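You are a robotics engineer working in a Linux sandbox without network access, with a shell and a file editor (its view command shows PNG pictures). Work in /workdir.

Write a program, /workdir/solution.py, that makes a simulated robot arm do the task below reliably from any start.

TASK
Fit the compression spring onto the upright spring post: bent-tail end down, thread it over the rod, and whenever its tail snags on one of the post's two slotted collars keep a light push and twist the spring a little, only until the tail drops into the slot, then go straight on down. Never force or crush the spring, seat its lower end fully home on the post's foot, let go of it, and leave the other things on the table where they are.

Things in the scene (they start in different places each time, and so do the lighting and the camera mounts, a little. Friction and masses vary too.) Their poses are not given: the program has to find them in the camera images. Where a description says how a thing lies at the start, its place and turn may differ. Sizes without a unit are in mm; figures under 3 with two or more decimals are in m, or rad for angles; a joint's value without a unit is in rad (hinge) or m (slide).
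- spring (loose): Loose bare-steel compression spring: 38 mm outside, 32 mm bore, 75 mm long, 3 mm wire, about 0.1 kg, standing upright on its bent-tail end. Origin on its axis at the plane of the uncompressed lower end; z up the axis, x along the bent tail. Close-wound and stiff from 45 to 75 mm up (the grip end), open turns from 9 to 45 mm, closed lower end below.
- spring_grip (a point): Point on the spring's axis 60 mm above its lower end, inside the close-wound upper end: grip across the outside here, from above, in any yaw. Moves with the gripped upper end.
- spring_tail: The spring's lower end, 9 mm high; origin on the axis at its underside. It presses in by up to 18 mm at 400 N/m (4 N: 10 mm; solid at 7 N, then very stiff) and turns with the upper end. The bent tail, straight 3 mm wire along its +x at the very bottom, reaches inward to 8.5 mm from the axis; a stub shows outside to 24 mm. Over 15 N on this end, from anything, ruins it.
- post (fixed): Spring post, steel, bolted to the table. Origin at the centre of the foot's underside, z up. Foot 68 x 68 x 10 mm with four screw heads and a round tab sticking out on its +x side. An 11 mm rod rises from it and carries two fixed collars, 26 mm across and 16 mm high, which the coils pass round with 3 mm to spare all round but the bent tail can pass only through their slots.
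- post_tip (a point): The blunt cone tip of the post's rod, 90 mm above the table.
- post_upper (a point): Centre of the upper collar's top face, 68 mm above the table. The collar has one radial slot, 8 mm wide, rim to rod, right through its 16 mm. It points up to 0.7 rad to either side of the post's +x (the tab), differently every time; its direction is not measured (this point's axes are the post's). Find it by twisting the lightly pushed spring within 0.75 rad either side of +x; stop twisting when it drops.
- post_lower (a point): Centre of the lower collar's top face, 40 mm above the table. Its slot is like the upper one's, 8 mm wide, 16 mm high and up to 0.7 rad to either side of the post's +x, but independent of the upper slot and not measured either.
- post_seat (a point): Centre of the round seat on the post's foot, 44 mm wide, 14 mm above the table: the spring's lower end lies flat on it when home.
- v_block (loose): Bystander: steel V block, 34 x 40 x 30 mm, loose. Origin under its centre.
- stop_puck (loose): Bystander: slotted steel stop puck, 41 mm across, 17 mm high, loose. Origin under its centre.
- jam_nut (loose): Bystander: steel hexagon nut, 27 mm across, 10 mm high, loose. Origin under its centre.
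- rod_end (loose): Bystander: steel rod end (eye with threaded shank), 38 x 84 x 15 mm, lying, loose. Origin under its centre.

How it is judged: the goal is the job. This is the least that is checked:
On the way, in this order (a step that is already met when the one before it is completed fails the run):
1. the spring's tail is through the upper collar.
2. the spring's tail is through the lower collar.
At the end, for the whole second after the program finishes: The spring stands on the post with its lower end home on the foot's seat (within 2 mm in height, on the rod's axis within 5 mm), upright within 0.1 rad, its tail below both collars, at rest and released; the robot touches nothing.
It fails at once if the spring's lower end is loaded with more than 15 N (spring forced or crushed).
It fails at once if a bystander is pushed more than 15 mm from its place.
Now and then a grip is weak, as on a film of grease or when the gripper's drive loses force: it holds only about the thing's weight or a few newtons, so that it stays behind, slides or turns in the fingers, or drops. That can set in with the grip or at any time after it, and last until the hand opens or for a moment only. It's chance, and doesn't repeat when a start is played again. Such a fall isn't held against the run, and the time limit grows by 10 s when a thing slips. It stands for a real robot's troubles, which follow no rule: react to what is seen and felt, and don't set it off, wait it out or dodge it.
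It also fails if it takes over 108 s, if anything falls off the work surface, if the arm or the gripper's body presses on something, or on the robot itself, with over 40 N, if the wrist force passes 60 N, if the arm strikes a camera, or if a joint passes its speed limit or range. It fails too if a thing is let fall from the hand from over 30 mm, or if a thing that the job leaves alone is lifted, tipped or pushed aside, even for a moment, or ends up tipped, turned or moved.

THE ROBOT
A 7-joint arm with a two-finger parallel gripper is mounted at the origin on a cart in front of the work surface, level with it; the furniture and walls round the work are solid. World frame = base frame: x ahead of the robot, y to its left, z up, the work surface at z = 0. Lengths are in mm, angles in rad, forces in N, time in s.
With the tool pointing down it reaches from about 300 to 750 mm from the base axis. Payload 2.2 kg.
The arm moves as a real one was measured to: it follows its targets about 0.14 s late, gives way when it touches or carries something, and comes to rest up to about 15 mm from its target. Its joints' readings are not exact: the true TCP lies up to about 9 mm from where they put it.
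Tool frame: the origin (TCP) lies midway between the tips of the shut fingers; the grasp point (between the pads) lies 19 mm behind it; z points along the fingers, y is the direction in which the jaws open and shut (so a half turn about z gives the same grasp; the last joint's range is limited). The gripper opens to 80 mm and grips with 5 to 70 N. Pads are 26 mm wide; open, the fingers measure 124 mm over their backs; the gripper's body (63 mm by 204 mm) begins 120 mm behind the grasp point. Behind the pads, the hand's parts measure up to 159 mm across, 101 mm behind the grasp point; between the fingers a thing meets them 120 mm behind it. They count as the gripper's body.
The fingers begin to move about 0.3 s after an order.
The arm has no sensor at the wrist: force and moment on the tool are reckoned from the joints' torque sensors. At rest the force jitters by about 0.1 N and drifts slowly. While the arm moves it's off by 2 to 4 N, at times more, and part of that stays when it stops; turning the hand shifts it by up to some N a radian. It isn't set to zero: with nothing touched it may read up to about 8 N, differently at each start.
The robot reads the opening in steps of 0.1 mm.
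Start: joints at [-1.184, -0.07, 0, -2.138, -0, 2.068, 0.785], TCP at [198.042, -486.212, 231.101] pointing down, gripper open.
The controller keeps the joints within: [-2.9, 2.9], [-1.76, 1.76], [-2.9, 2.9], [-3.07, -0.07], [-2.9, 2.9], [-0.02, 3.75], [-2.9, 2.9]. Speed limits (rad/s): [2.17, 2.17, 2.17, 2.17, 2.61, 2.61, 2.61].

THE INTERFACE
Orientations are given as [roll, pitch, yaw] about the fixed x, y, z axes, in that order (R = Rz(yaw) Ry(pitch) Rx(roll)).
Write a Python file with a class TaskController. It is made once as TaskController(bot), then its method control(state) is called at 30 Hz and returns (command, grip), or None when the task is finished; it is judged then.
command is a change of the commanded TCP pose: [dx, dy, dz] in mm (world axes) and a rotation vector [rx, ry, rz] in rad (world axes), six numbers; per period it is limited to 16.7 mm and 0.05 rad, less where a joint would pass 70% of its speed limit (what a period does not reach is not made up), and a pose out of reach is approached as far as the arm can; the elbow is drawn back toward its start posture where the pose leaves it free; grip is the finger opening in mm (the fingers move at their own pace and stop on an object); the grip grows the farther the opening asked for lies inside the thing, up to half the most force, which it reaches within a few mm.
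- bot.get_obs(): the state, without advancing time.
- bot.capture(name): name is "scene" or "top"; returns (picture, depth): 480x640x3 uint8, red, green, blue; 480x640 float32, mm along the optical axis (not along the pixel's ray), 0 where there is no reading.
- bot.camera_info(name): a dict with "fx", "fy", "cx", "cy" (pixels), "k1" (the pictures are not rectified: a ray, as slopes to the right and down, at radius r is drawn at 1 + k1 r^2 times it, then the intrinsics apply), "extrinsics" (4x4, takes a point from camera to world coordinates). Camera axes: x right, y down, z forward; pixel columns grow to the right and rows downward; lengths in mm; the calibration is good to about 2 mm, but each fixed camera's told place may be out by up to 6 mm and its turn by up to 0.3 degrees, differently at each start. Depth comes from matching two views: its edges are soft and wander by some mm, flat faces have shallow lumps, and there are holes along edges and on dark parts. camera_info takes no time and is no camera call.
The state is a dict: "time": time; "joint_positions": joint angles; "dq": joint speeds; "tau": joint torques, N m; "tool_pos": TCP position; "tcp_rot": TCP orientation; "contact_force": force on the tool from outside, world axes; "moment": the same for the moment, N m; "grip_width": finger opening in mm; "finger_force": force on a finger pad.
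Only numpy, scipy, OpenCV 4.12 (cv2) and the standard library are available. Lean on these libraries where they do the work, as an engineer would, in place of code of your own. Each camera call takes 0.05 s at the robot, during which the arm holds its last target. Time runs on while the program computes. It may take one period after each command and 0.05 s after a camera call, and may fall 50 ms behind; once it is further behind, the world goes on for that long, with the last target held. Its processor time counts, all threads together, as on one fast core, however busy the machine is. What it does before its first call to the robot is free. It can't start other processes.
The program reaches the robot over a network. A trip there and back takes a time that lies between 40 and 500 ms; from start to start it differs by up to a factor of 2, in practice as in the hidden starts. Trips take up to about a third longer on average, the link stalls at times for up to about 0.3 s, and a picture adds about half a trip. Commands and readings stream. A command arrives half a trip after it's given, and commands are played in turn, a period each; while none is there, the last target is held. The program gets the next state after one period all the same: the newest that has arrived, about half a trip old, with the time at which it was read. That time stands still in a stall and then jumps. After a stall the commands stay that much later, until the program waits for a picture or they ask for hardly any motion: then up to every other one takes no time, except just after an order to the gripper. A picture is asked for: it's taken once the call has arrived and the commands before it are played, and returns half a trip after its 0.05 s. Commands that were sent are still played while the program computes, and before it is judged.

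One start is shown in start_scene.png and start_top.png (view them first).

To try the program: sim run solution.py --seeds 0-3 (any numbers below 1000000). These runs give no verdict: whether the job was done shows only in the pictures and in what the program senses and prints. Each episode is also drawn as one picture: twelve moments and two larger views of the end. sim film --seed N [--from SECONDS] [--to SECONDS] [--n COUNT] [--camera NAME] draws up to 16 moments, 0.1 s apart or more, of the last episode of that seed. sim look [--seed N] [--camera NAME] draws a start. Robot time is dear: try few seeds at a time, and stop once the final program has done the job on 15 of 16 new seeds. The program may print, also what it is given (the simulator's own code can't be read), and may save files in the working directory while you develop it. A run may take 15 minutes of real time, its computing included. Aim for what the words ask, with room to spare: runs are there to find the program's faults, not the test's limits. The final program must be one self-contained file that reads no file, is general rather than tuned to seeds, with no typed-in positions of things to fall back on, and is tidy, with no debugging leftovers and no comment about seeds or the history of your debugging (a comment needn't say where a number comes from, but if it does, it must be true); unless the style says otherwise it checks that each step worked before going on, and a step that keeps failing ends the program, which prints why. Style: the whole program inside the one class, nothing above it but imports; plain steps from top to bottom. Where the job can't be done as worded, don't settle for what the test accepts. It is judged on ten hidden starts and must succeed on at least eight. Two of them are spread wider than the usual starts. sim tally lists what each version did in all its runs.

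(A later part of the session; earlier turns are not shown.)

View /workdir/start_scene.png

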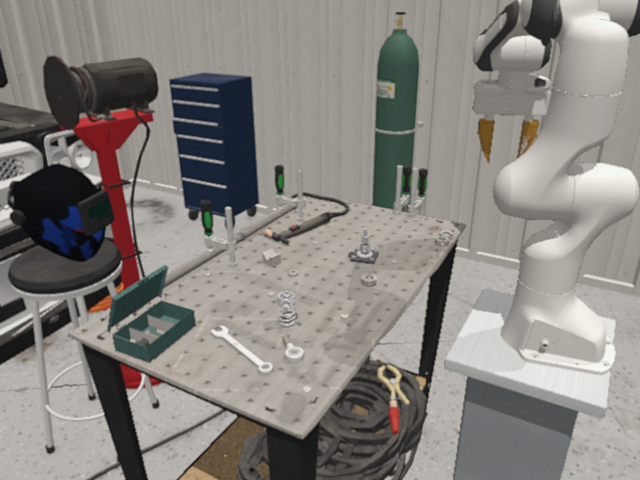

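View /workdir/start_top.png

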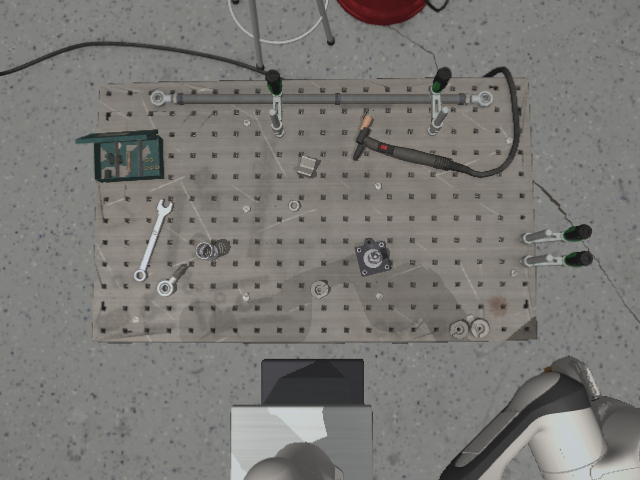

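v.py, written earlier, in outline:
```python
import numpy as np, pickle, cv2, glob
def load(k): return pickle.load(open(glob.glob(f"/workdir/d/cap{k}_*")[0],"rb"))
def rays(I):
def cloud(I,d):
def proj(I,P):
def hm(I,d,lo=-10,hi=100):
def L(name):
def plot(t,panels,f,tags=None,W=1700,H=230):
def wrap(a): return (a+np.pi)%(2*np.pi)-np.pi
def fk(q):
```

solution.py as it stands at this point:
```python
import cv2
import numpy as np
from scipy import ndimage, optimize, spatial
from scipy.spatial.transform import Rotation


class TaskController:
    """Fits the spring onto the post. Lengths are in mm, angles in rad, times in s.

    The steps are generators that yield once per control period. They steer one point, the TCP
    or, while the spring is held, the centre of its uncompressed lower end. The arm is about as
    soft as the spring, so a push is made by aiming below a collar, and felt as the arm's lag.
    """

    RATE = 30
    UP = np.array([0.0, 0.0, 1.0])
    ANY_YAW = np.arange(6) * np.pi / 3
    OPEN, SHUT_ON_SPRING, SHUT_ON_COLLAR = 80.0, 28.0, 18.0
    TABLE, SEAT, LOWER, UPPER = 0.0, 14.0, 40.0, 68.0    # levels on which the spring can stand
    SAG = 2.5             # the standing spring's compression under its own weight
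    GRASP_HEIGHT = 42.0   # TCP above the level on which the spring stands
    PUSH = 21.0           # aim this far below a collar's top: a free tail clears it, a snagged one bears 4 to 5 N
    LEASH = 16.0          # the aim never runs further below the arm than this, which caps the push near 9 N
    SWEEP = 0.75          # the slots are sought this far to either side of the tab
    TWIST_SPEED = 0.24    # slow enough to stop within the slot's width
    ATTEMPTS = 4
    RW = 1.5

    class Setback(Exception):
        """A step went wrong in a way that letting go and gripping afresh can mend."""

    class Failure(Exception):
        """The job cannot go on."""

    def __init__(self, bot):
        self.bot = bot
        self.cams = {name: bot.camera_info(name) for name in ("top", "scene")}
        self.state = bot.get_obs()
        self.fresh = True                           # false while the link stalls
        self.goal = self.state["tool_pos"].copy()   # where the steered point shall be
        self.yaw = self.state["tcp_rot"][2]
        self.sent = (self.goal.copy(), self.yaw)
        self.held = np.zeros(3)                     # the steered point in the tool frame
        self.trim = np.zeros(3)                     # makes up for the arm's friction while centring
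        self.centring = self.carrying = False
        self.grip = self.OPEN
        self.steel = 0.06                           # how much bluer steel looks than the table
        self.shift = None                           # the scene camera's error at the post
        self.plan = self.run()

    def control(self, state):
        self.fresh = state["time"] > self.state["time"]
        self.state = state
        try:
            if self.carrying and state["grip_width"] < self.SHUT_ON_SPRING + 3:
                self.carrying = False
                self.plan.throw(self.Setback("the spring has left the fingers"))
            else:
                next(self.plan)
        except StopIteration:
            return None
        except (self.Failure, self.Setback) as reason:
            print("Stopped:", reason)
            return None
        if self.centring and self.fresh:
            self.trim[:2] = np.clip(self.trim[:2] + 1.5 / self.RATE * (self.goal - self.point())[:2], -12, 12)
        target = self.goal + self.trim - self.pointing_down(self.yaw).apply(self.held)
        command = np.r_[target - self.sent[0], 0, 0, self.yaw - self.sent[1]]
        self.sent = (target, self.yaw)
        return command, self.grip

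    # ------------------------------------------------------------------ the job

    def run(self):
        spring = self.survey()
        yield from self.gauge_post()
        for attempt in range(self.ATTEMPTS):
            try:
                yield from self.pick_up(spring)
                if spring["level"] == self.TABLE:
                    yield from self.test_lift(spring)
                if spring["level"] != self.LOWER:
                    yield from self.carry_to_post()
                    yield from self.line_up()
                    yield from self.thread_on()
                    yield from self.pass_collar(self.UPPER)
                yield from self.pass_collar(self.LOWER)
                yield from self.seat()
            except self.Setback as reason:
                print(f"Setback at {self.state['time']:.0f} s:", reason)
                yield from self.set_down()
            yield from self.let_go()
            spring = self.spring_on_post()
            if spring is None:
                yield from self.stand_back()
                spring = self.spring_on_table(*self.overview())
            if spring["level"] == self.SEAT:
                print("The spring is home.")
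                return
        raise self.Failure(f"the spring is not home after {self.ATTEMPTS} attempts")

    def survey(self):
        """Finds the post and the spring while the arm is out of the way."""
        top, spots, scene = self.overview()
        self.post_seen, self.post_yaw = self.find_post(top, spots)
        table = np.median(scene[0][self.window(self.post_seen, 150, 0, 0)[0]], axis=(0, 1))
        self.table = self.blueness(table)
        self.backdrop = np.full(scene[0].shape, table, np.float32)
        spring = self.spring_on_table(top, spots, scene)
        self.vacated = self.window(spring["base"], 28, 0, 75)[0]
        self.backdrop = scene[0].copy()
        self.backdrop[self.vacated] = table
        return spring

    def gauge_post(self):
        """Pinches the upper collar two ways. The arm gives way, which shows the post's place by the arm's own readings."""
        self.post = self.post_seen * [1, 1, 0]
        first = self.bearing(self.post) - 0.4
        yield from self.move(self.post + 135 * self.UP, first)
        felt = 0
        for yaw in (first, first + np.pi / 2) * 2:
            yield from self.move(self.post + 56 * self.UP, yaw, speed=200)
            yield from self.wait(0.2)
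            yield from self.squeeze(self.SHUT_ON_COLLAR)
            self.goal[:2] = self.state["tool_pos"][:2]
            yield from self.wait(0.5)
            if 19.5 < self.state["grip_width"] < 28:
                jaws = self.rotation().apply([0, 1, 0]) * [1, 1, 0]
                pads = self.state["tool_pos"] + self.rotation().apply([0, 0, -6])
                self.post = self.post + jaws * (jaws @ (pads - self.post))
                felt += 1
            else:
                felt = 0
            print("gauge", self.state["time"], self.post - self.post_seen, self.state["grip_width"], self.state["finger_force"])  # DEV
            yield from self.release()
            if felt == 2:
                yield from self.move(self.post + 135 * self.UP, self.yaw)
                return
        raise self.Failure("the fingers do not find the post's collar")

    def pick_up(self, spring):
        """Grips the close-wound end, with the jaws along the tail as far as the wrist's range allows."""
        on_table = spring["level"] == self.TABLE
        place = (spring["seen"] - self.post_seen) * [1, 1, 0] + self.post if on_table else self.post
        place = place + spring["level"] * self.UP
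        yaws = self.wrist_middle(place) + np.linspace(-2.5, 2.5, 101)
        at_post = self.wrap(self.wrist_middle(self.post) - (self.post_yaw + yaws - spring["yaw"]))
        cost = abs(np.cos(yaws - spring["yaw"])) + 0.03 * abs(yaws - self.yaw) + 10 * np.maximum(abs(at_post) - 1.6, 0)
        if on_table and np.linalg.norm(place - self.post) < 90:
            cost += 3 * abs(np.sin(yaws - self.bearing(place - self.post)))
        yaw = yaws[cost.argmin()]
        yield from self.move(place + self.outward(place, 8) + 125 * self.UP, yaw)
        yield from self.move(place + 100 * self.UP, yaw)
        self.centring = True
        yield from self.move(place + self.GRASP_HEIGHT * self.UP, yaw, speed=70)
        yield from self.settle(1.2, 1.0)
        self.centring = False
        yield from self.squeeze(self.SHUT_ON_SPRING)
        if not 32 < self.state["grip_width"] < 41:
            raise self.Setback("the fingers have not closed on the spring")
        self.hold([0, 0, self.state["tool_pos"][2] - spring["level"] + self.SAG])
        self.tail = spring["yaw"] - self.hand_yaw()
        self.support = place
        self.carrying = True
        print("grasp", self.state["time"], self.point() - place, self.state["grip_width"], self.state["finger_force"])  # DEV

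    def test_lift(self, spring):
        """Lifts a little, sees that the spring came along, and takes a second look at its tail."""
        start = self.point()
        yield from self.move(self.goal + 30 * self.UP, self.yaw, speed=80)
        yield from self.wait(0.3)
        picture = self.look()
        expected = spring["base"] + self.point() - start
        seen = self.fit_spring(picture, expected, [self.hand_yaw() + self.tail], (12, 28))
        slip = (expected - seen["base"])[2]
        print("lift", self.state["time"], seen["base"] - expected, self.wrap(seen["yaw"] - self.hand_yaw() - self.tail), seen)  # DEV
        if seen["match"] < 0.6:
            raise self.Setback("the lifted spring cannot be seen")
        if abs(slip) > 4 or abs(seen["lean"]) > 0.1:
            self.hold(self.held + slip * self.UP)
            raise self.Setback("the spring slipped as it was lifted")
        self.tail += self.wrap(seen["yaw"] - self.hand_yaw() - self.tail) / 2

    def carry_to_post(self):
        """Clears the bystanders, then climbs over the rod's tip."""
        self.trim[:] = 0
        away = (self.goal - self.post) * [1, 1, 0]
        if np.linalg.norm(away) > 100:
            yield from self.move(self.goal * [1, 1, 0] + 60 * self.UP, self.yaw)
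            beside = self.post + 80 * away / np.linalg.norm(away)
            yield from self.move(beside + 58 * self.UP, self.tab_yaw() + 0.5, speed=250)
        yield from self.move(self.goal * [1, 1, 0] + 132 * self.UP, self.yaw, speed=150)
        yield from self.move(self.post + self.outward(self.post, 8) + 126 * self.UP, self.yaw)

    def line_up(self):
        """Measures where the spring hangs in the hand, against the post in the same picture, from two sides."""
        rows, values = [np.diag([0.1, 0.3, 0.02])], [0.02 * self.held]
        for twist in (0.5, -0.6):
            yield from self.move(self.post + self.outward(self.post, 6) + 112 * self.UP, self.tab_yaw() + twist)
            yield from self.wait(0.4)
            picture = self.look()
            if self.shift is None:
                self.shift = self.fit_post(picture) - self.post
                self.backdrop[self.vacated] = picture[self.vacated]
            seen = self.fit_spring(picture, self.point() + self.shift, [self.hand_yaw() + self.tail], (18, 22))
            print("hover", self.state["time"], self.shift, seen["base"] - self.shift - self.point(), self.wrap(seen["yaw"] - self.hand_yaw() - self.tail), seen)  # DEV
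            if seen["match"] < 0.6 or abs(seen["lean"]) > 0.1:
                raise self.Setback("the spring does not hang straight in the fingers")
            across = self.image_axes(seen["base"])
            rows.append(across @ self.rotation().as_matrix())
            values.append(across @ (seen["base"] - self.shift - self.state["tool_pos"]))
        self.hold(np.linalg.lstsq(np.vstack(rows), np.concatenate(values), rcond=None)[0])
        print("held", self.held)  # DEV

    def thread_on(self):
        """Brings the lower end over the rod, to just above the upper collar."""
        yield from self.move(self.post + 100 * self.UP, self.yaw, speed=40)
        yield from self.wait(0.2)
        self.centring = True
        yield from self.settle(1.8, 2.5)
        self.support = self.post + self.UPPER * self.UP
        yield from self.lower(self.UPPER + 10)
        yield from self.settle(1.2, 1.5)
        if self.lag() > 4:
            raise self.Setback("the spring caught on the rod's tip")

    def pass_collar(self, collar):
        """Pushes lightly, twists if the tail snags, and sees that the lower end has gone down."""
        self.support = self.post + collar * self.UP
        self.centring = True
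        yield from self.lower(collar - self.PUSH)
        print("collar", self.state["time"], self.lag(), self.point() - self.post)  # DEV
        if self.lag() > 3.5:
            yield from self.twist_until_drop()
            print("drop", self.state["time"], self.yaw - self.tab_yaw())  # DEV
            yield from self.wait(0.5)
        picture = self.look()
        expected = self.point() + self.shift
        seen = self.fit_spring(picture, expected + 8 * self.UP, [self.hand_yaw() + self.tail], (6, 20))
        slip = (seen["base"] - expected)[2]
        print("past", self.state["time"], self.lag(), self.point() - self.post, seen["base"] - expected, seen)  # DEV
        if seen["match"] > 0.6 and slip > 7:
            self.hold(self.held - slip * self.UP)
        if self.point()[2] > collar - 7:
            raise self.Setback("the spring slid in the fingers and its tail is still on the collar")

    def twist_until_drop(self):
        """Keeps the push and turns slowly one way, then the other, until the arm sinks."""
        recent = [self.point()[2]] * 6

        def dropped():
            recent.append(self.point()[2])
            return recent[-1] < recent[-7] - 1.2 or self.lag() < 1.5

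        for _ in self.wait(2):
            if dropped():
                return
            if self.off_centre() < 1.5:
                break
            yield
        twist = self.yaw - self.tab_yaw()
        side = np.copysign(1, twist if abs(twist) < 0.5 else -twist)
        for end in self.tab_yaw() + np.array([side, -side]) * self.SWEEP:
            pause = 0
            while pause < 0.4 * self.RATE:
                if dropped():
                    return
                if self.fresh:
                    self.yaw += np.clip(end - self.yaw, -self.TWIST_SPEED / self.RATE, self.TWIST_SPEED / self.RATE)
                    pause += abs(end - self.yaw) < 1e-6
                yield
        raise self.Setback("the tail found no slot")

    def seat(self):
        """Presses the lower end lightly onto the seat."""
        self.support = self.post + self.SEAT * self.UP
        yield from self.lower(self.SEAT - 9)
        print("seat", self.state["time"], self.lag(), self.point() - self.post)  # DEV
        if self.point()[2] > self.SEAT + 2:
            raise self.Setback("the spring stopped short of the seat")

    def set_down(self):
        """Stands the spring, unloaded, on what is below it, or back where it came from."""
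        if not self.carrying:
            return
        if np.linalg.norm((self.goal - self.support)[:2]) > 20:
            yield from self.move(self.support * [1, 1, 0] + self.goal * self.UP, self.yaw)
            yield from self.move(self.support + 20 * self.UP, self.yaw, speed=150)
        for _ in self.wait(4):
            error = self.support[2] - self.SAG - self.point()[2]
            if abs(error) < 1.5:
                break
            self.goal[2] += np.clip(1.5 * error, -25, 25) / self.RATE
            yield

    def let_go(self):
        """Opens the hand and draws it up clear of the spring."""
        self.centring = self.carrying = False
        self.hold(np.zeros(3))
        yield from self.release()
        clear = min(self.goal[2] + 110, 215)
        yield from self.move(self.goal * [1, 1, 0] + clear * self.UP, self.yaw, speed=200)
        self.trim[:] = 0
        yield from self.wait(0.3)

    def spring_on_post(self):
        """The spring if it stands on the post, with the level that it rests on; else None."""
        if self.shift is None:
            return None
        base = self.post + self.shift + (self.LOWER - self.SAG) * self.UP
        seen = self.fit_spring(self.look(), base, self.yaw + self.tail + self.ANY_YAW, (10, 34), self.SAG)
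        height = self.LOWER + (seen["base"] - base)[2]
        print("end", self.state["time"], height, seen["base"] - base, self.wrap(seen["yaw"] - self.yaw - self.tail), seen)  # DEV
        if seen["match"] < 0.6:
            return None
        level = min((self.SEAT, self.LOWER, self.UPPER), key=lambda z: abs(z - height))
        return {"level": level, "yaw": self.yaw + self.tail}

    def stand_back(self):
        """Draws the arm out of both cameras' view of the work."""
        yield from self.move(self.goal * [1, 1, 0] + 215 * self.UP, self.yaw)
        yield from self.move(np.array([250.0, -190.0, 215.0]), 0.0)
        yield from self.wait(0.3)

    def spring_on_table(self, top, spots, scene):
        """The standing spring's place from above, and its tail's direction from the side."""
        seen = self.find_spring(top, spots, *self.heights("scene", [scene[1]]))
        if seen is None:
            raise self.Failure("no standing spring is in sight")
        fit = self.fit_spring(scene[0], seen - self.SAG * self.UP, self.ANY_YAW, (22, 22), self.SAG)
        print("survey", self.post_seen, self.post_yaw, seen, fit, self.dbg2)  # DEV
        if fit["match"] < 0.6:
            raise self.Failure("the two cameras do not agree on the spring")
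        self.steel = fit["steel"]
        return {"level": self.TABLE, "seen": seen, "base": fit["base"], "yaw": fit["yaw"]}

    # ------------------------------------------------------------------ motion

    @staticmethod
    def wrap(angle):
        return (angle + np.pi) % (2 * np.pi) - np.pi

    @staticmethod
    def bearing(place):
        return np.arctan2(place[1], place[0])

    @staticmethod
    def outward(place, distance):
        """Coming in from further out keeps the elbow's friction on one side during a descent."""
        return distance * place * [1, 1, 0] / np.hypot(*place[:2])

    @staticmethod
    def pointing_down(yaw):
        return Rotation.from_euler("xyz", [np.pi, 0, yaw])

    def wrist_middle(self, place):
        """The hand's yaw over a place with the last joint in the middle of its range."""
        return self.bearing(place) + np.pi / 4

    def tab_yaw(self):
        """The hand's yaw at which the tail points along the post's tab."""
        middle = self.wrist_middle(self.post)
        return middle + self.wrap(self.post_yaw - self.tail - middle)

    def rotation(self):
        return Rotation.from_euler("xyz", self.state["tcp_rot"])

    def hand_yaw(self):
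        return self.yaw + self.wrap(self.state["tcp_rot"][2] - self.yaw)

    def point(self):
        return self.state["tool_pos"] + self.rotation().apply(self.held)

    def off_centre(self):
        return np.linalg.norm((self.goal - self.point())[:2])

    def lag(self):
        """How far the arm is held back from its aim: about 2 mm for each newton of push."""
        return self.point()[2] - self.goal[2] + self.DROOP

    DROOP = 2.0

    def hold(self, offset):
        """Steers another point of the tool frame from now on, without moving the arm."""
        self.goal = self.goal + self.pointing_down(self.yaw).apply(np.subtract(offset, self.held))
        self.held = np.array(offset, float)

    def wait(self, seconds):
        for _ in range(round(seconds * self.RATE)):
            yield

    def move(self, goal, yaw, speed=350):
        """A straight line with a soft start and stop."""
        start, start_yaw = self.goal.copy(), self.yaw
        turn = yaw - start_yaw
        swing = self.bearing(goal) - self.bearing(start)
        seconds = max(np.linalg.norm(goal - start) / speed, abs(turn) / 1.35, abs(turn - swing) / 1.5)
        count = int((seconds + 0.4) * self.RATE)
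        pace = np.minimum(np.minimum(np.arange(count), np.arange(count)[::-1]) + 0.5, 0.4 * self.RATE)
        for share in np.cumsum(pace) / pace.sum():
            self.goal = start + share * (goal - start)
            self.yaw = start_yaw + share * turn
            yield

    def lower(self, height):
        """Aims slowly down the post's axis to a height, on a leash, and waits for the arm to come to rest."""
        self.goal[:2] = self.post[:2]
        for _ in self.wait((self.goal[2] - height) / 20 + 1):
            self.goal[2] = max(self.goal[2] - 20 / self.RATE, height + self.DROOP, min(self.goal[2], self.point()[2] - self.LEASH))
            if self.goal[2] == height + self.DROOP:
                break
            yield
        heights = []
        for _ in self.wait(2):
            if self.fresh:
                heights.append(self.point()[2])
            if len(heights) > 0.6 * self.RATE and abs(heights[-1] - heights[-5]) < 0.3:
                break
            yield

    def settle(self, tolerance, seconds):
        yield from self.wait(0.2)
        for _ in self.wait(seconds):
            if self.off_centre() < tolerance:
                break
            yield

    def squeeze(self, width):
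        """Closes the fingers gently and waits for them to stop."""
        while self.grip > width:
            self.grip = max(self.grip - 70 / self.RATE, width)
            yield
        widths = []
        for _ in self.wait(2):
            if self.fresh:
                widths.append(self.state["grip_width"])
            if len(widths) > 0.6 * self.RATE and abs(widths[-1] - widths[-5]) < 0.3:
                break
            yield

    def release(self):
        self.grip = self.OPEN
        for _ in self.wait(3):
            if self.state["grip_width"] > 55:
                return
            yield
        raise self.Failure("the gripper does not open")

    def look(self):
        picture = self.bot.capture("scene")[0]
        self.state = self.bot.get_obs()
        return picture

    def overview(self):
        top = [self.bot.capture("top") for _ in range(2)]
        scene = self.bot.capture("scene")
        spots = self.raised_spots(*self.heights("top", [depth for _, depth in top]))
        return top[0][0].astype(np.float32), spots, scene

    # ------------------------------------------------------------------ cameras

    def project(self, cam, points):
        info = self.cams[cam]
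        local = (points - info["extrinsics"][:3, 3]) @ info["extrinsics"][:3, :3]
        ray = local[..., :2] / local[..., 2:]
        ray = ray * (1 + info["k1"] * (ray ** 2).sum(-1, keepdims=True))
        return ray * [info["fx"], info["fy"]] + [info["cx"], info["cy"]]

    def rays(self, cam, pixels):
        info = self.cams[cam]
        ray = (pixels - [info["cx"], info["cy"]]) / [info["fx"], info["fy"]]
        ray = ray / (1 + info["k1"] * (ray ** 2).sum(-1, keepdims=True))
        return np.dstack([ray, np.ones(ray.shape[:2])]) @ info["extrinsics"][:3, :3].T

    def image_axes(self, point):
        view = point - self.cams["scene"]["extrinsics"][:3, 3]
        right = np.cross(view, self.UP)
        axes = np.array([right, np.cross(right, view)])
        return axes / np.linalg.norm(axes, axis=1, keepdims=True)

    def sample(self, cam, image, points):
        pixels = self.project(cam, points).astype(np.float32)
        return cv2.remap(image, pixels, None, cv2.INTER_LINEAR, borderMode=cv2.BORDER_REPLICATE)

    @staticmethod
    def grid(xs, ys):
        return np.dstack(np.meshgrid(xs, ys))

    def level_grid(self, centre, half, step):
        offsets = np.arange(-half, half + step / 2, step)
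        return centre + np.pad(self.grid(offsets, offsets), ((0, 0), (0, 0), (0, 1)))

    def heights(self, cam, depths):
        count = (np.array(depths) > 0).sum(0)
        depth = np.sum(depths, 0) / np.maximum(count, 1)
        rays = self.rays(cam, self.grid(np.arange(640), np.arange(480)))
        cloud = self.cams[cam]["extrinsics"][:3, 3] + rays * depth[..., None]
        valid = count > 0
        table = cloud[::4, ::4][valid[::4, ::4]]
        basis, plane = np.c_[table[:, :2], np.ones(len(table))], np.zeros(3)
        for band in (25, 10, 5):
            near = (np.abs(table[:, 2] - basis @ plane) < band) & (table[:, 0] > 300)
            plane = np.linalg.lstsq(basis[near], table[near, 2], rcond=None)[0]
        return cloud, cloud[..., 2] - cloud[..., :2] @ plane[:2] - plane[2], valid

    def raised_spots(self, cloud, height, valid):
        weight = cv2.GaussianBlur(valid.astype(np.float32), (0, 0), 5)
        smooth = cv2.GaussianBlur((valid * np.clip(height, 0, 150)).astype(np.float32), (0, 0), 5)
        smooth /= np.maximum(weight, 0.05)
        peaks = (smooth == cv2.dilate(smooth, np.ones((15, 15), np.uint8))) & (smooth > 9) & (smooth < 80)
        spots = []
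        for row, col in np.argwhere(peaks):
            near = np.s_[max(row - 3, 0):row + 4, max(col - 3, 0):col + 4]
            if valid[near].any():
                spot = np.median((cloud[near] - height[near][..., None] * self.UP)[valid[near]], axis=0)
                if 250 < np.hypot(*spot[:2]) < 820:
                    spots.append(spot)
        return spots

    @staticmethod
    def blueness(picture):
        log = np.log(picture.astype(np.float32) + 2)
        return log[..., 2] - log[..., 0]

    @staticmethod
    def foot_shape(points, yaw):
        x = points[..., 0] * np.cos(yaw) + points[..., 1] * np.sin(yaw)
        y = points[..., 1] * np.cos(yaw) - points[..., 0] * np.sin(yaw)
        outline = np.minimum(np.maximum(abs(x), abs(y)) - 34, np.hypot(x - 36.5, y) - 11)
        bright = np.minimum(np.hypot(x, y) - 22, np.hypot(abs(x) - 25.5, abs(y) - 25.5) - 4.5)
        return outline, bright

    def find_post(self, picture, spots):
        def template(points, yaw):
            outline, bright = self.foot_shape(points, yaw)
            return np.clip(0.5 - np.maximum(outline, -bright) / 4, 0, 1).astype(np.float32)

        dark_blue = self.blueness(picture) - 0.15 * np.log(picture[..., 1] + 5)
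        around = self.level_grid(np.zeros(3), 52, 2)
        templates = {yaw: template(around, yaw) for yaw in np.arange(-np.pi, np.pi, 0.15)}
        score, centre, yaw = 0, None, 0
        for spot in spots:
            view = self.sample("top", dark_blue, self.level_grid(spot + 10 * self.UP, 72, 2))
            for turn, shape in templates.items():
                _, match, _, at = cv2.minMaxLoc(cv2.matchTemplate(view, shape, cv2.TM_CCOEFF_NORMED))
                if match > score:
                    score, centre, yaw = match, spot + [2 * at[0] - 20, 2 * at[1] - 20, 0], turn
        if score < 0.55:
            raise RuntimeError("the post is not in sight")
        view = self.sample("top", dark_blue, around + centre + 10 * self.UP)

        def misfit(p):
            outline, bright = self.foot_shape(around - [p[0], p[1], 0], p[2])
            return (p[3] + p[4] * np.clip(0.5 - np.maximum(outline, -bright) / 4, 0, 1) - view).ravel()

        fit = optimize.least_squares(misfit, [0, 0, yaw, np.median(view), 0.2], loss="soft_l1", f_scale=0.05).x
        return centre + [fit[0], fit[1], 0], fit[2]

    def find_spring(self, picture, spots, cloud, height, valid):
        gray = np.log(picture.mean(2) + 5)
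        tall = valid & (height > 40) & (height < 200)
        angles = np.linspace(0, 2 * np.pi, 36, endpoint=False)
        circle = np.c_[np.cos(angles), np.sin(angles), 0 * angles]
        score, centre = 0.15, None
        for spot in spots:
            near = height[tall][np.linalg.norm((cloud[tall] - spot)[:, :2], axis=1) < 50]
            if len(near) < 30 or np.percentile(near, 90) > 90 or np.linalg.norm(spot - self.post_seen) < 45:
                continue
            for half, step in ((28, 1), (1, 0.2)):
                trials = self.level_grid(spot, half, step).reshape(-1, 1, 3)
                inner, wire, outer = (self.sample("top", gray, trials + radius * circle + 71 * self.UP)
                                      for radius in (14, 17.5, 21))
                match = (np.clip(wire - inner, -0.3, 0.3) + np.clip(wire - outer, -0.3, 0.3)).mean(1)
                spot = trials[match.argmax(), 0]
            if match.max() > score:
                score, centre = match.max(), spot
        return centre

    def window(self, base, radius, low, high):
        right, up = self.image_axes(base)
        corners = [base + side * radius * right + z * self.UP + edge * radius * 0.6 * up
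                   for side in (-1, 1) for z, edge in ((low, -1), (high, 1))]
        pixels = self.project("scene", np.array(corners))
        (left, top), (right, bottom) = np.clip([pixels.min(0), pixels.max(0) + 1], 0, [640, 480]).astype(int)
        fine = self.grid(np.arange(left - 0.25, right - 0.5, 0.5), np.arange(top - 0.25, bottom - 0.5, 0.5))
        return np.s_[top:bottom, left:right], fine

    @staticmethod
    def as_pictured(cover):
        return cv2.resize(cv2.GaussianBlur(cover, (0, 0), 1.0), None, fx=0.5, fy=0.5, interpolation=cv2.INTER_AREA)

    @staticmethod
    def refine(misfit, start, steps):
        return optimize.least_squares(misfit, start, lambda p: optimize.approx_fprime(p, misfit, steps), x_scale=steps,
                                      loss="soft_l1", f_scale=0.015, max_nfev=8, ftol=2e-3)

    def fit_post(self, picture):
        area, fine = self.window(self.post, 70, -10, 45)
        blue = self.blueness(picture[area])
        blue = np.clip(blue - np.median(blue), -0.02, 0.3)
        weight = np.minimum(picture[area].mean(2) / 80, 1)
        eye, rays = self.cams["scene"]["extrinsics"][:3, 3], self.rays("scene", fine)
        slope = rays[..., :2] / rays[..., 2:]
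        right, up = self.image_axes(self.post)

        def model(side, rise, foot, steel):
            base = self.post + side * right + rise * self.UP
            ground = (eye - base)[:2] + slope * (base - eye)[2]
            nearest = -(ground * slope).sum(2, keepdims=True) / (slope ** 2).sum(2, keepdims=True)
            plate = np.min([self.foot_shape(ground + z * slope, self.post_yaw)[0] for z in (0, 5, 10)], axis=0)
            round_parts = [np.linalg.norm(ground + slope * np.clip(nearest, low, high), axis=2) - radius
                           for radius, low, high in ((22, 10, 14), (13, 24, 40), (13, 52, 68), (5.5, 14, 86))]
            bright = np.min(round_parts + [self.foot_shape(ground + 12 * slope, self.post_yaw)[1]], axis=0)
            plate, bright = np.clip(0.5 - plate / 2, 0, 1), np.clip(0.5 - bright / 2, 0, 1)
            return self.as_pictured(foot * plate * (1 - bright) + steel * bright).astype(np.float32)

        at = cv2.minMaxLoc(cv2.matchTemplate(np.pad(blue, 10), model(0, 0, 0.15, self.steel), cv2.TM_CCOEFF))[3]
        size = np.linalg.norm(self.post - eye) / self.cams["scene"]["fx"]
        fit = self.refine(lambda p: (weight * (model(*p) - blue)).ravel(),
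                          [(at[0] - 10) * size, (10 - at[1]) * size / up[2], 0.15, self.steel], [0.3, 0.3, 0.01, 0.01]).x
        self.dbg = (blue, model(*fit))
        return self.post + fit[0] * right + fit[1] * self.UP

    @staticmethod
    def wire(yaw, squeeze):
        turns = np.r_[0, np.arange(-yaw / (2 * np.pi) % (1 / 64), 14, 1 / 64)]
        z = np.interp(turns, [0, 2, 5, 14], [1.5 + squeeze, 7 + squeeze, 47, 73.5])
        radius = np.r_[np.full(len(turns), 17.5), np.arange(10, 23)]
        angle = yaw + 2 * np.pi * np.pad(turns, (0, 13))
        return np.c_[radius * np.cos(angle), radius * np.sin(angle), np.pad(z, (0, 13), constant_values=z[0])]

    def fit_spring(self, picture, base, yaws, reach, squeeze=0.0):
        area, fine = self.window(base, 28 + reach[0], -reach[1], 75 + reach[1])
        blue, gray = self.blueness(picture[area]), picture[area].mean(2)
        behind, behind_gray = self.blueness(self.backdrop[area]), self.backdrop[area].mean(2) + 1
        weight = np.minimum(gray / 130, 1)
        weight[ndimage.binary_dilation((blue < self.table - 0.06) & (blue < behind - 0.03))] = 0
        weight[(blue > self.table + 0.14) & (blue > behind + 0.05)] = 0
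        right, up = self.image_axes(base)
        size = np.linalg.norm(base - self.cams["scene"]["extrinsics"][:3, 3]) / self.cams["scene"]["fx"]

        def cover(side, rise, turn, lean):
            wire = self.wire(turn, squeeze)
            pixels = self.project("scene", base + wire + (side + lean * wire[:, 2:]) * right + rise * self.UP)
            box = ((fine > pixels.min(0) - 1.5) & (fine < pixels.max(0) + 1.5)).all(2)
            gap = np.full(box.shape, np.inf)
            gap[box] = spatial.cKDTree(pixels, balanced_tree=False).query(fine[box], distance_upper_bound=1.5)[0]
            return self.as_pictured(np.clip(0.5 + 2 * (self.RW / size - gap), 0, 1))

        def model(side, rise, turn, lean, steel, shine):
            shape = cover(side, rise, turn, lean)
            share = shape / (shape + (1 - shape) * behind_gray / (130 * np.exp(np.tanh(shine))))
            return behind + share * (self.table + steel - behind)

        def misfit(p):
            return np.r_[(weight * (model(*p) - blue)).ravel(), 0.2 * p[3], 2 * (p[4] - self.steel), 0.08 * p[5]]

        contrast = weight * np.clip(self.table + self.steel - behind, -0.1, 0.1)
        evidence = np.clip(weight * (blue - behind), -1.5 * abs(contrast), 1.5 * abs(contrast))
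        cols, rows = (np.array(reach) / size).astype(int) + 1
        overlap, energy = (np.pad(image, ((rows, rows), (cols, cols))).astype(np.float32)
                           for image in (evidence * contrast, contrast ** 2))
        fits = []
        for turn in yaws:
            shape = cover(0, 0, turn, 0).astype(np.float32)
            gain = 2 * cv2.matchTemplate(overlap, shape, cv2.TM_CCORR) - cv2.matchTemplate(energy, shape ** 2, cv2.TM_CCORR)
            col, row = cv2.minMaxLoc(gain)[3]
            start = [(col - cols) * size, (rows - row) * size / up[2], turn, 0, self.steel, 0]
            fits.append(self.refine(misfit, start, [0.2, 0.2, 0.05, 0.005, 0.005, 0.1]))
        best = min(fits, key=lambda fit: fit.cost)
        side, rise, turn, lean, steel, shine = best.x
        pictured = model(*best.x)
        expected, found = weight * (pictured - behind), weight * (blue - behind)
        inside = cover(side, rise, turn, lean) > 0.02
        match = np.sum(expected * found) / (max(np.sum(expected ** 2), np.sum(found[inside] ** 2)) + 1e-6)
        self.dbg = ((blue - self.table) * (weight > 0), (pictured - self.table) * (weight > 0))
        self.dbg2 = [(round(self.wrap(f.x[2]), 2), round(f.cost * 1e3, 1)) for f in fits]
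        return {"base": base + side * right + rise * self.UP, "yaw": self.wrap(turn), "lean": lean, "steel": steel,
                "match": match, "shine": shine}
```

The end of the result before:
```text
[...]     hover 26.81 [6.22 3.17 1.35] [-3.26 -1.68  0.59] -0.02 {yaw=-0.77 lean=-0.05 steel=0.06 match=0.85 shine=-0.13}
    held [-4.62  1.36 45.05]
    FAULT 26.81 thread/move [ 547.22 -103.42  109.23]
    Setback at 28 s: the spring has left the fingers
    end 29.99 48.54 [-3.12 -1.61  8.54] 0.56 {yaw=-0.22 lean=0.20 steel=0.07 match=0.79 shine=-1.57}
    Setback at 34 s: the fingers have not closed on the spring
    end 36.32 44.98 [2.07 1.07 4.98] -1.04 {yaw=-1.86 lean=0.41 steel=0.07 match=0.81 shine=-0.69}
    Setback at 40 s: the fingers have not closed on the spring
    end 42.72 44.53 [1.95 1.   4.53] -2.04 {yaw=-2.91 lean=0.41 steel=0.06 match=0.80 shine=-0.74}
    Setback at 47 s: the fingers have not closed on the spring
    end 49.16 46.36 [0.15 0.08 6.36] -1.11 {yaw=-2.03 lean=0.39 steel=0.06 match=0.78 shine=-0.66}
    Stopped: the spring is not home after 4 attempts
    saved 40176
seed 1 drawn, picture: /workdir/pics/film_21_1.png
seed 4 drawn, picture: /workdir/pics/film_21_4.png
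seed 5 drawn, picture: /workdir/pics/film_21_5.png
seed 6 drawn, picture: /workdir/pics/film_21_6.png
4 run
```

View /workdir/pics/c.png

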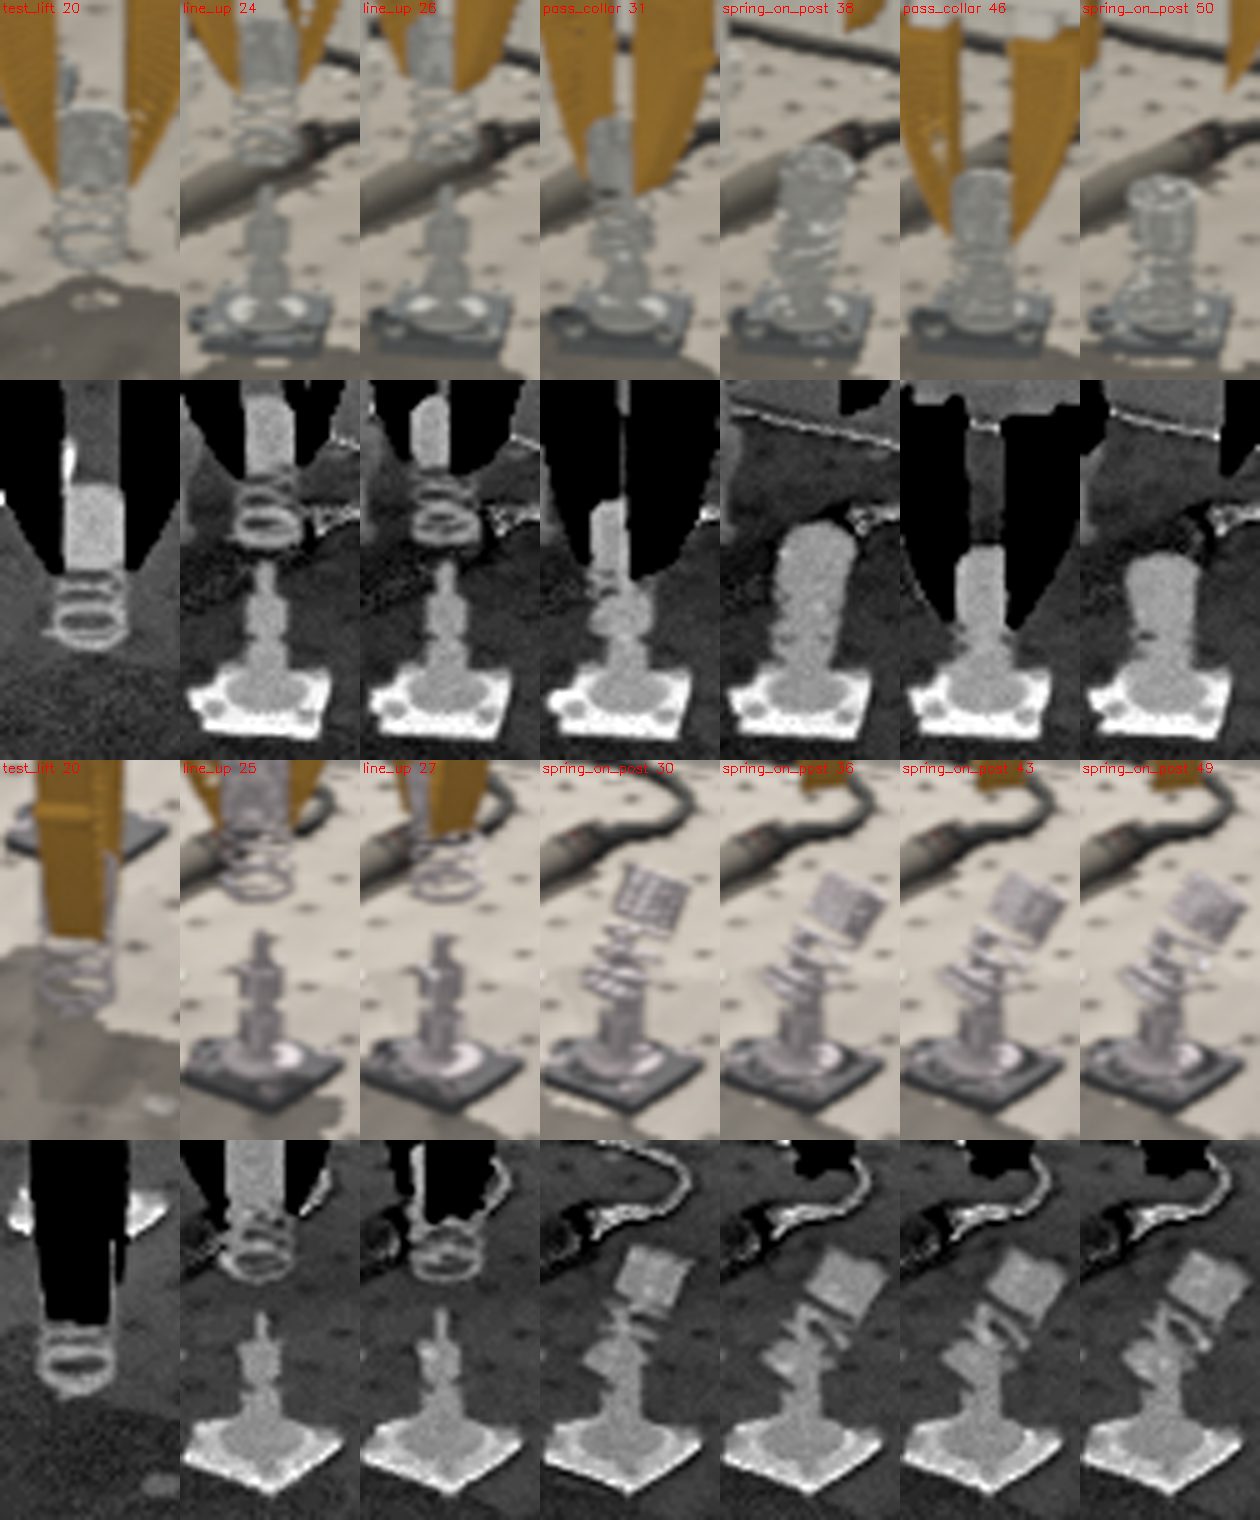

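```bash
cd /workdir; python3 - <<'E'
s=open('solution.py').read()
def rep(a,b):
    global s
    assert s.count(a)==1,(a,s.count(a)); s=s.replace(a,b)
def between(a,b,new):
    global s
    i=s.index(a); j=s.index(b,i); s=s[:i]+new+s[j:]
rep('''        self.sent = (self.goal.copy(), self.yaw)
''','''        self.tilt = np.zeros(3)                     # rotation vector of the hand away from pointing down
        self.sent = (self.goal.copy(), self.aim())
''')
rep('''self.pointing_down(self.yaw).apply(self.held)
        command = np.r_[target - self.sent[0], 0, 0, self.yaw - self.sent[1]]
        self.sent = (target, self.yaw)''','''self.aim().apply(self.held)
        command = np.r_[target - self.sent[0], (self.aim() * self.sent[1].inv()).as_rotvec()]
        self.sent = (target, self.aim())''')
rep('''    @staticmethod
    def pointing_down(yaw):
        return Rotation.from_euler("xyz", [np.pi, 0, yaw])
''','''    @staticmethod
    def direction(angle):
        return np.array([np.cos(angle), np.sin(angle), 0.0])

    def leaning(self, heading, angle):
        """The rotation vector that leans the vertical by an angle towards a heading."""
        return angle * self.direction(heading + np.pi / 2)

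    def aim(self):
        return Rotation.from_rotvec(self.tilt) * Rotation.from_euler("xyz", [np.pi, 0, self.yaw])
''')
rep("self.pointing_down(self.yaw).apply(np.subtract","self.aim().apply(np.subtract")
between("    def move(self","    def lower(",'''    def move(self, goal, yaw, speed=350, tilt=(0, 0, 0)):
        """A straight line with a soft start and stop."""
        start, start_yaw, start_tilt = self.goal.copy(), self.yaw, self.tilt
        turn = yaw - start_yaw
        swing = self.bearing(goal) - self.bearing(start)
        seconds = max(np.linalg.norm(goal - start) / speed, abs(turn) / 1.35, abs(turn - swing) / 1.5)
        seconds += np.linalg.norm(tilt - start_tilt) / 0.6
        count = int((seconds + 0.4) * self.RATE)
        pace = np.minimum(np.minimum(np.arange(count), np.arange(count)[::-1]) + 0.5, 0.4 * self.RATE)
        for share in np.cumsum(pace) / pace.sum():
            self.goal = start + share * (goal - start)
            self.yaw = start_yaw + share * turn
            self.tilt = start_tilt + share * (tilt - start_tilt)
            yield

''')
between("    def run(self)","    def survey",'''    def run(self):
        spring = self.survey()
        yield from self.gauge_post()
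        self.spot = self.reckoned(spring["seen"])
        for _ in range(self.ATTEMPTS):
            try:
                yield from self.pick_up(spring)
                if spring["level"] == self.TABLE:
                    yield from self.test_lift(spring)
                if spring["level"] != self.LOWER:
                    yield from self.carry_to_post()
                    yield from self.line_up()
                    yield from self.thread_on()
                    yield from self.pass_collar(self.UPPER)
                yield from self.pass_collar(self.LOWER)
                yield from self.seat()
            except self.Setback as reason:
                print(f"Setback at {self.state['time']:.0f} s:", reason)
                yield from self.set_down()
            yield from self.let_go()
            spring = self.spring_on_post() if self.threaded else (yield from self.find_again())
            if spring["level"] == self.SEAT:
                print("The spring is home.")
                return
        raise self.Failure(f"the spring is not home after {self.ATTEMPTS} attempts")

''')
rep('''        spring = self.spring_on_table(top, spots, scene)
''','''        spring = self.spring_on_table(top, spots, scene)
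        if spring is None:
            raise self.Failure("no standing spring is in sight")
        self.first_top = top
''')
rep('''        place = (spring["seen"] - self.post_seen) * [1, 1, 0] + self.post if on_table else self.post
        place = place + spring["level"] * self.UP
''','''        self.threaded = spring["level"] == self.LOWER
        place = self.reckoned(spring["seen"]) if on_table else self.post + spring["level"] * self.UP
''')
rep('''        self.support = place
        self.carrying = True
''','''        self.sweep = self.SWEEP
        if self.threaded:
            # The spring may have turned in the fingers, so its tail can be anywhere in the range swept before.
            self.tail, self.sweep = self.post_yaw - self.hand_yaw(), 2 * self.SWEEP
        self.carrying = True
''')
rep("        self.support = self.post + self.UPPER * self.UP\n","")
rep("        self.support = self.post + collar * self.UP\n","")
rep("        self.support = self.post + self.SEAT * self.UP\n","")
rep('''its tail is still on the collar")
''','''its tail is still on the collar")
        self.threaded = True
''')
rep('''        for end in self.tab_yaw() + np.array([side, -side]) * self.SWEEP:
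''','''        middle = self.wrist_middle(self.post)
        for end in np.clip(self.tab_yaw() + np.array([side, -side]) * self.sweep, middle - 2.6, middle + 2.6):
''')
between("    def set_down","    def let_go",'''    def set_down(self):
        """Stands the spring, unloaded, on the lower collar if it has got that far, else back on the table."""
        if not self.carrying:
            return
        self.carrying = self.centring = False
        if not self.threaded:
            if np.linalg.norm((self.goal - self.post)[:2]) < 30:
                yield from self.move(self.post + 132 * self.UP, self.yaw, speed=80)
                yield from self.move(self.spot + 125 * self.UP, self.yaw, speed=250)
            yield from self.move(self.goal * [1, 1, 0], self.yaw, speed=100)
            yield from self.wait(0.5)
        elif self.point()[2] > self.LOWER - 18:
            for _ in self.wait(3):
                error = self.LOWER - self.SAG - self.point()[2]
                if error < 1.5:
                    break
                self.goal[2] += 1.5 * error / self.RATE
                yield

''')
between("    def spring_on_post","    # ------------------------------------------------------------------ motion",'''    def spring_on_post(self):
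        """The spring on the post, with the level that it rests on."""
        base = self.post + self.shift + (self.LOWER - self.SAG) * self.UP
        seen = self.fit_spring(self.look(), base, self.yaw + self.tail + self.ANY_YAW[::2], (10, 34), self.SAG)
        height = self.LOWER + (seen["base"] - base)[2]
        print("end", self.state["time"], height, seen["base"] - base, self.wrap(seen["yaw"] - self.yaw - self.tail), seen)  # DEV
        if seen["match"] < 0.6:
            raise self.Failure("the spring is nowhere to be seen")
        level = min((self.SEAT, self.LOWER, self.UPPER), key=lambda z: abs(z - height))
        return {"level": level, "yaw": self.yaw + self.tail}

    def spring_on_table(self, top, spots, scene):
        """The standing spring's place from above, and its tail's direction from the side; None if none stands."""
        seen = self.find_spring(top, spots, *self.heights("scene", [scene[1]]))
        if seen is None:
            return None
        fit = self.fit_spring(scene[0], seen - self.SAG * self.UP, self.ANY_YAW, (22, 22), self.SAG)
        print("survey", self.post_seen, self.post_yaw, seen, fit, self.ring, self.dbg2)  # DEV
        if fit["match"] < 0.65:
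            return None
        self.steel = fit["steel"]
        return {"level": self.TABLE, "seen": seen, "base": fit["base"], "yaw": fit["yaw"]}

    def find_again(self):
        """Draws the arm out of the cameras' view and finds the spring, standing it up if it has fallen over."""
        for _ in range(3):
            yield from self.move(self.goal * [1, 1, 0] + 215 * self.UP, self.yaw)
            yield from self.move(np.array([270.0, -210.0, 215.0]), 0.0)
            yield from self.wait(0.3)
            top, spots, scene = self.overview()
            spring = self.spring_on_table(top, spots, scene)
            if spring is not None:
                return spring
            fallen = self.find_fallen(top)
            print("fallen", fallen)  # DEV
            if fallen is None:
                if self.shift is None:
                    self.shift = self.fit_post(self.backdrop) - self.post
                return self.spring_on_post()
            yield from self.stand_up(*fallen)
        raise self.Failure("the fallen spring could not be stood up")

    def stand_up(self, seen, heading, lean):
        """Grips a spring that lies on the table or hangs askew on the rod, and stands it where it first stood."""
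        lying = lean > 1
        axis = Rotation.from_rotvec(self.leaning(heading, lean)).apply(self.UP)
        base = self.reckoned(seen) + (seen - self.post_seen) * self.UP
        middle = self.wrist_middle(base)
        flip = np.pi if abs(self.wrap(heading + np.pi - middle)) < 2.2 else 0
        yaw = middle + self.wrap(heading + flip - middle)
        tilt = self.leaning(heading, 0.4)
        back = Rotation.from_rotvec(tilt).apply(self.UP)
        tips = base + 60 * axis - (17 if lying else 15) * back
        self.grip = 70
        yield from self.move(tips * [1, 1, 0] + 70 * back * [1, 1, 0] + 200 * self.UP, yaw, tilt=tilt)
        yield from self.move(tips + 70 * back, yaw, tilt=tilt)
        yield from self.move(tips, yaw, speed=60, tilt=tilt)
        self.centring = True
        yield from self.settle(2, 1.5)
        self.centring = False
        yield from self.squeeze(self.SHUT_ON_SPRING)
        print("fallen grip", self.state["time"], self.state["grip_width"], self.point() - tips)  # DEV
        if 32 < self.state["grip_width"] < 41:
            self.hold(self.rotation().inv().apply(base - self.state["tool_pos"]))
            if not lying:
                yield from self.move(self.goal + 8 * self.UP, yaw, tilt=self.leaning(heading, 0.4 - lean))
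            yield from self.move(self.goal * [1, 1, 0] + 130 * self.UP, yaw, speed=120, tilt=self.tilt)
            # The hand ends up leaning towards the robot and away from the post, where there is room for the wrist.
            side = np.copysign(2.2, self.bearing(self.spot) - self.bearing(self.post))
            heading = self.bearing(self.spot) + side + np.pi
            middle = self.wrist_middle(self.spot)
            tilt = self.leaning(heading, 0.4 - lean)
            back = Rotation.from_rotvec(tilt).apply(self.UP)
            yield from self.move(self.spot + 125 * self.UP, middle + self.wrap(heading + flip - middle), 250, tilt)
            yield from self.move(self.spot + 25 * self.UP, self.yaw, 150, tilt)
            yield from self.move(self.spot - 5 * self.UP, self.yaw, 30, tilt)
            yield from self.wait(0.5)
            print("stood", self.state["time"], self.lag(), (self.rotation() * self.aim().inv()).as_rotvec(), self.state["joint_positions"])  # DEV
            self.hold(np.zeros(3))
        yield from self.release()
        yield from self.move(self.goal + 70 * back + 25 * self.UP, self.yaw, 150, tilt)
        yield from self.move(self.goal * [1, 1, 0] + 200 * self.UP, self.yaw, tilt=tilt / 2)
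        self.trim[:] = 0

''')
rep('''    def wrist_middle(''','''    def reckoned(self, seen):
        """A place on the table as seen from above, by the arm's own readings."""
        return self.post + (seen - self.post_seen) * [1, 1, 0]

    def wrist_middle(''')
rep('''            if match.max() > score:
                score, centre = match.max(), spot
        return centre
''','''            if match.max() > score and np.linalg.norm(spot - self.post_seen) > 50:
                score, centre = match.max(), spot
        self.ring = score  # DEV
        return centre

    def find_fallen(self, picture):
        """The lower end, heading and lean of a spring that lies on the table or hangs askew on the rod; else None."""
        now, before = (cv2.GaussianBlur(self.blueness(image), (0, 0), 0.7) for image in (picture, self.first_top))
        table = np.median(self.sample("top", now, self.level_grid(self.post_seen, 120, 4)))
        new_steel = np.clip(abs(now - before) - abs(now - table - self.steel), -self.steel, self.steel) / self.steel
        wire = self.wire(0, 0)[::3]
        headings = np.arange(0, 2 * np.pi, 0.1)
        poses = [(self.post_seen + 63 * self.UP, heading, lean) for heading in headings for lean in np.arange(0, 0.8, 0.08)]
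        places = self.level_grid(self.post_seen + 19 * self.UP, 500, 4)
        solid = cv2.GaussianBlur(self.sample("top", new_steel, places), (0, 0), 2.5)
        solid[np.linalg.norm(places[..., :2], axis=2) > 750] = -1
        solid[places[..., 0] < 320] = -1
        for place in self.level_grid(places.reshape(-1, 3)[solid.argmax()], 9, 3).reshape(-1, 3):
            poses += [(place - 60 * self.direction(heading), heading, np.pi / 2) for heading in headings]
        turns = Rotation.from_rotvec([self.leaning(heading, lean) for _, heading, lean in poses]).as_matrix()
        points = np.array([base for base, _, _ in poses])[:, None] + wire @ turns.transpose(0, 2, 1)
        scores = self.sample("top", new_steel, points).mean(1)
        best = scores.argmax()
        self.dbg3 = (new_steel, points[best], scores[best], scores[:630].max(), scores[630:].max())  # DEV
        return poses[best] if scores[best] > 0 and poses[best][2] > 0.25 else None
''')
rep('''or np.linalg.norm(spot - self.post_seen) < 45:''',':')
s=s.replace("> 90 :","> 90:")
rep("self.centring = self.carrying = False\n        self.grip = self.OPEN","self.centring = self.carrying = False\n        self.threaded = False                       # the tail is through the upper collar\n        self.grip = self.OPEN")
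open('solution.py','w').write(s)
E
cat > ik.py <<'E'
# offline check of reach, joint range and joint speed for the stand-up motion
from v import *
from solution import TaskController as T
from scipy.spatial.transform import Rotation as Rot
import solution; solution.print=lambda *a:None
q0=np.array([-1.184,-.07,0,-2.138,0,2.068,.785]); lo=np.array([-2.9,-1.76,-2.9,-3.07,-2.9,-.02,-2.9]); hi=np.array([2.9,1.76,2.9,-.07,2.9,3.75,2.9]); vm=np.array([2.17]*4+[2.61]*3)
def pose(q):
    M=fk(q)[-1]; return (M[:3,3]+.312*M[:3,2]), Rot.from_matrix(M[:3,:3])*Rot.from_euler('z',-np.pi/4)
def step(q,p,R,ns=.01):
    for i in range(3):
        pp,RR=pose(q); e=np.r_[p-pp,(R*RR.inv()).as_rotvec()]; J=jac(q,pp); Ji=J.T@np.linalg.inv(J@J.T+1e-5*np.eye(6))
        q=np.clip(q+Ji@e+(i==0)*ns*(np.eye(7)-Ji@J)@(q0-q),lo,hi)
    return q,np.abs(e).max()
class B:
    def camera_info(s,n): return {}
    def get_obs(s):
        p,R=pose(q0); return dict(time=0,tool_pos=p*1e3,tcp_rot=R.as_euler('xyz'),grip_width=80,joint_positions=q0)
for spot in ((455,50),(640,220)):
 for pos in ((450,-50),(630,-100)):
  for h in np.arange(0,6.28,.785):
    c=T(B()); c.post=c.post_seen=np.array([560.,-220,0]); c.spot=np.r_[spot,0.]
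    def plan():
        yield from c.move(np.array([270.,-210,215]),0.); yield from c.stand_up(np.r_[pos,19]-40*c.direction(h),h,np.pi/2)
        yield from c.move(c.goal*[1,1,0]+215*c.UP,c.yaw); yield from c.move(np.array([270.,-210,215]),0.)
    c.plan=plan(); st=B().get_obs(); q=q0; Q=[];E=[];Z=[]
    while (r:=c.control(st)) is not None:
        q,e=step(q,c.sent[0]/1e3,c.sent[1]); Q.append(q);E.append(e); p,R=pose(q); Z.append(fk(q)[4][2,3])
        st=dict(time=st['time']+1/30,tool_pos=p*1e3,tcp_rot=R.as_euler('xyz'),grip_width=max(r[1],36),joint_positions=q)
    Q=np.array(Q); mg=np.minimum(Q-lo,hi-Q).min(0); sp=(abs(np.diff(Q,axis=0))*30/vm).max(0)
    print(spot,pos,round(h,1),'t %.0f err %.3f margin %.2f j%d speed %.2f j%d wristz %.2f'%(st['time'],max(E),mg.min(),mg.argmin()+1,sp.max(),sp.argmax()+1,min(Z)))
E
python3 ik.py
```

```text
(455, 50) (450, -50) 0.0 t 20 err 0.016 margin 0.00 j7 speed 0.51 j7 wristz 0.20
(455, 50) (450, -50) 0.8 t 20 err 0.111 margin 0.00 j7 speed 1.24 j2 wristz 0.20
(455, 50) (450, -50) 1.6 t 23 err 0.000 margin 0.09 j4 speed 0.65 j3 wristz 0.24
(455, 50) (450, -50) 2.4 t 21 err 0.000 margin 0.04 j4 speed 0.64 j3 wristz 0.24
(455, 50) (450, -50) 3.1 t 21 err 0.000 margin 0.01 j4 speed 3.95 j1 wristz 0.24
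(455, 50) (450, -50) 3.9 t 21 err 0.000 margin 0.08 j4 speed 0.57 j3 wristz 0.23
(455, 50) (450, -50) 4.7 t 21 err 0.000 margin 0.17 j4 speed 0.57 j3 wristz 0.23
(455, 50) (450, -50) 5.5 t 22 err 0.000 margin 0.25 j4 speed 0.57 j3 wristz 0.24
(455, 50) (630, -100) 0.0 t 21 err 1.119 margin 0.00 j2 speed 12.83 j3 wristz 0.17
(455, 50) (630, -100) 0.8 t 21 err 0.294 margin 0.00 j7 speed 2.52 j2 wristz 0.20
(455, 50) (630, -100) 1.6 t 23 err 0.012 margin 0.00 j7 speed 0.63 j7 wristz 0.25
(455, 50) (630, -100) 2.4 t 21 err 0.000 margin 0.32 j4 speed 0.58 j7 wristz 0.25
(455, 50) (630, -100) 3.1 t 21 err 0.000 margin 0.32 j4 speed 0.68 j5 wristz 0.25
(455, 50) (630, -100) 3.9 t 21 err 0.000 margin 0.30 j4 speed 0.69 j5 wristz 0.24
(455, 50) (630, -100) 4.7 t 21 err 0.000 margin 0.30 j4 speed 0.63 j3 wristz 0.24
(455, 50) (630, -100) 5.5 t 22 err 0.000 margin 0.30 j4 speed 0.75 j3 wristz 0.24
(640, 220) (450, -50) 0.0 t 21 err 0.194 margin 0.00 j7 speed 1.02 j2 wristz 0.21
(640, 220) (450, -50) 0.8 t 21 err 0.198 margin 0.00 j7 speed 1.04 j2 wristz 0.21
(640, 220) (450, -50) 1.6 t 23 err 0.000 margin 0.34 j4 speed 1.77 j3 wristz 0.22
(640, 220) (450, -50) 2.4 t 22 err 0.000 margin 0.17 j4 speed 1.77 j3 wristz 0.22
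(640, 220) (450, -50) 3.1 t 21 err 0.000 margin 0.06 j4 speed 3.95 j1 wristz 0.22
(640, 220) (450, -50) 3.9 t 21 err 0.000 margin 0.29 j4 speed 1.75 j3 wristz 0.22
(640, 220) (450, -50) 4.7 t 22 err 0.000 margin 0.37 j4 speed 1.77 j3 wristz 0.22
(640, 220) (450, -50) 5.5 t 23 err 0.000 margin 0.37 j4 speed 0.48 j2 wristz 0.24
(640, 220) (630, -100) 0.0 t 22 err 1.119 margin 0.00 j2 speed 12.83 j3 wristz 0.17
(640, 220) (630, -100) 0.8 t 21 err 0.245 margin 0.00 j7 speed 1.16 j2 wristz 0.21
(640, 220) (630, -100) 1.6 t 23 err 0.012 margin 0.00 j7 speed 0.63 j7 wristz 0.24
(640, 220) (630, -100) 2.4 t 22 err 0.000 margin 0.37 j4 speed 0.58 j7 wristz 0.24
(640, 220) (630, -100) 3.1 t 21 err 0.000 margin 0.37 j4 speed 0.64 j5 wristz 0.24
(640, 220) (630, -100) 3.9 t 21 err 0.000 margin 0.37 j4 speed 0.72 j5 wristz 0.24
(640, 220) (630, -100) 4.7 t 22 err 0.000 margin 0.37 j4 speed 0.47 j2 wristz 0.24
(640, 220) (630, -100) 5.5 t 23 err 0.000 margin 0.37 j4 speed 0.71 j4 wristz 0.24
```

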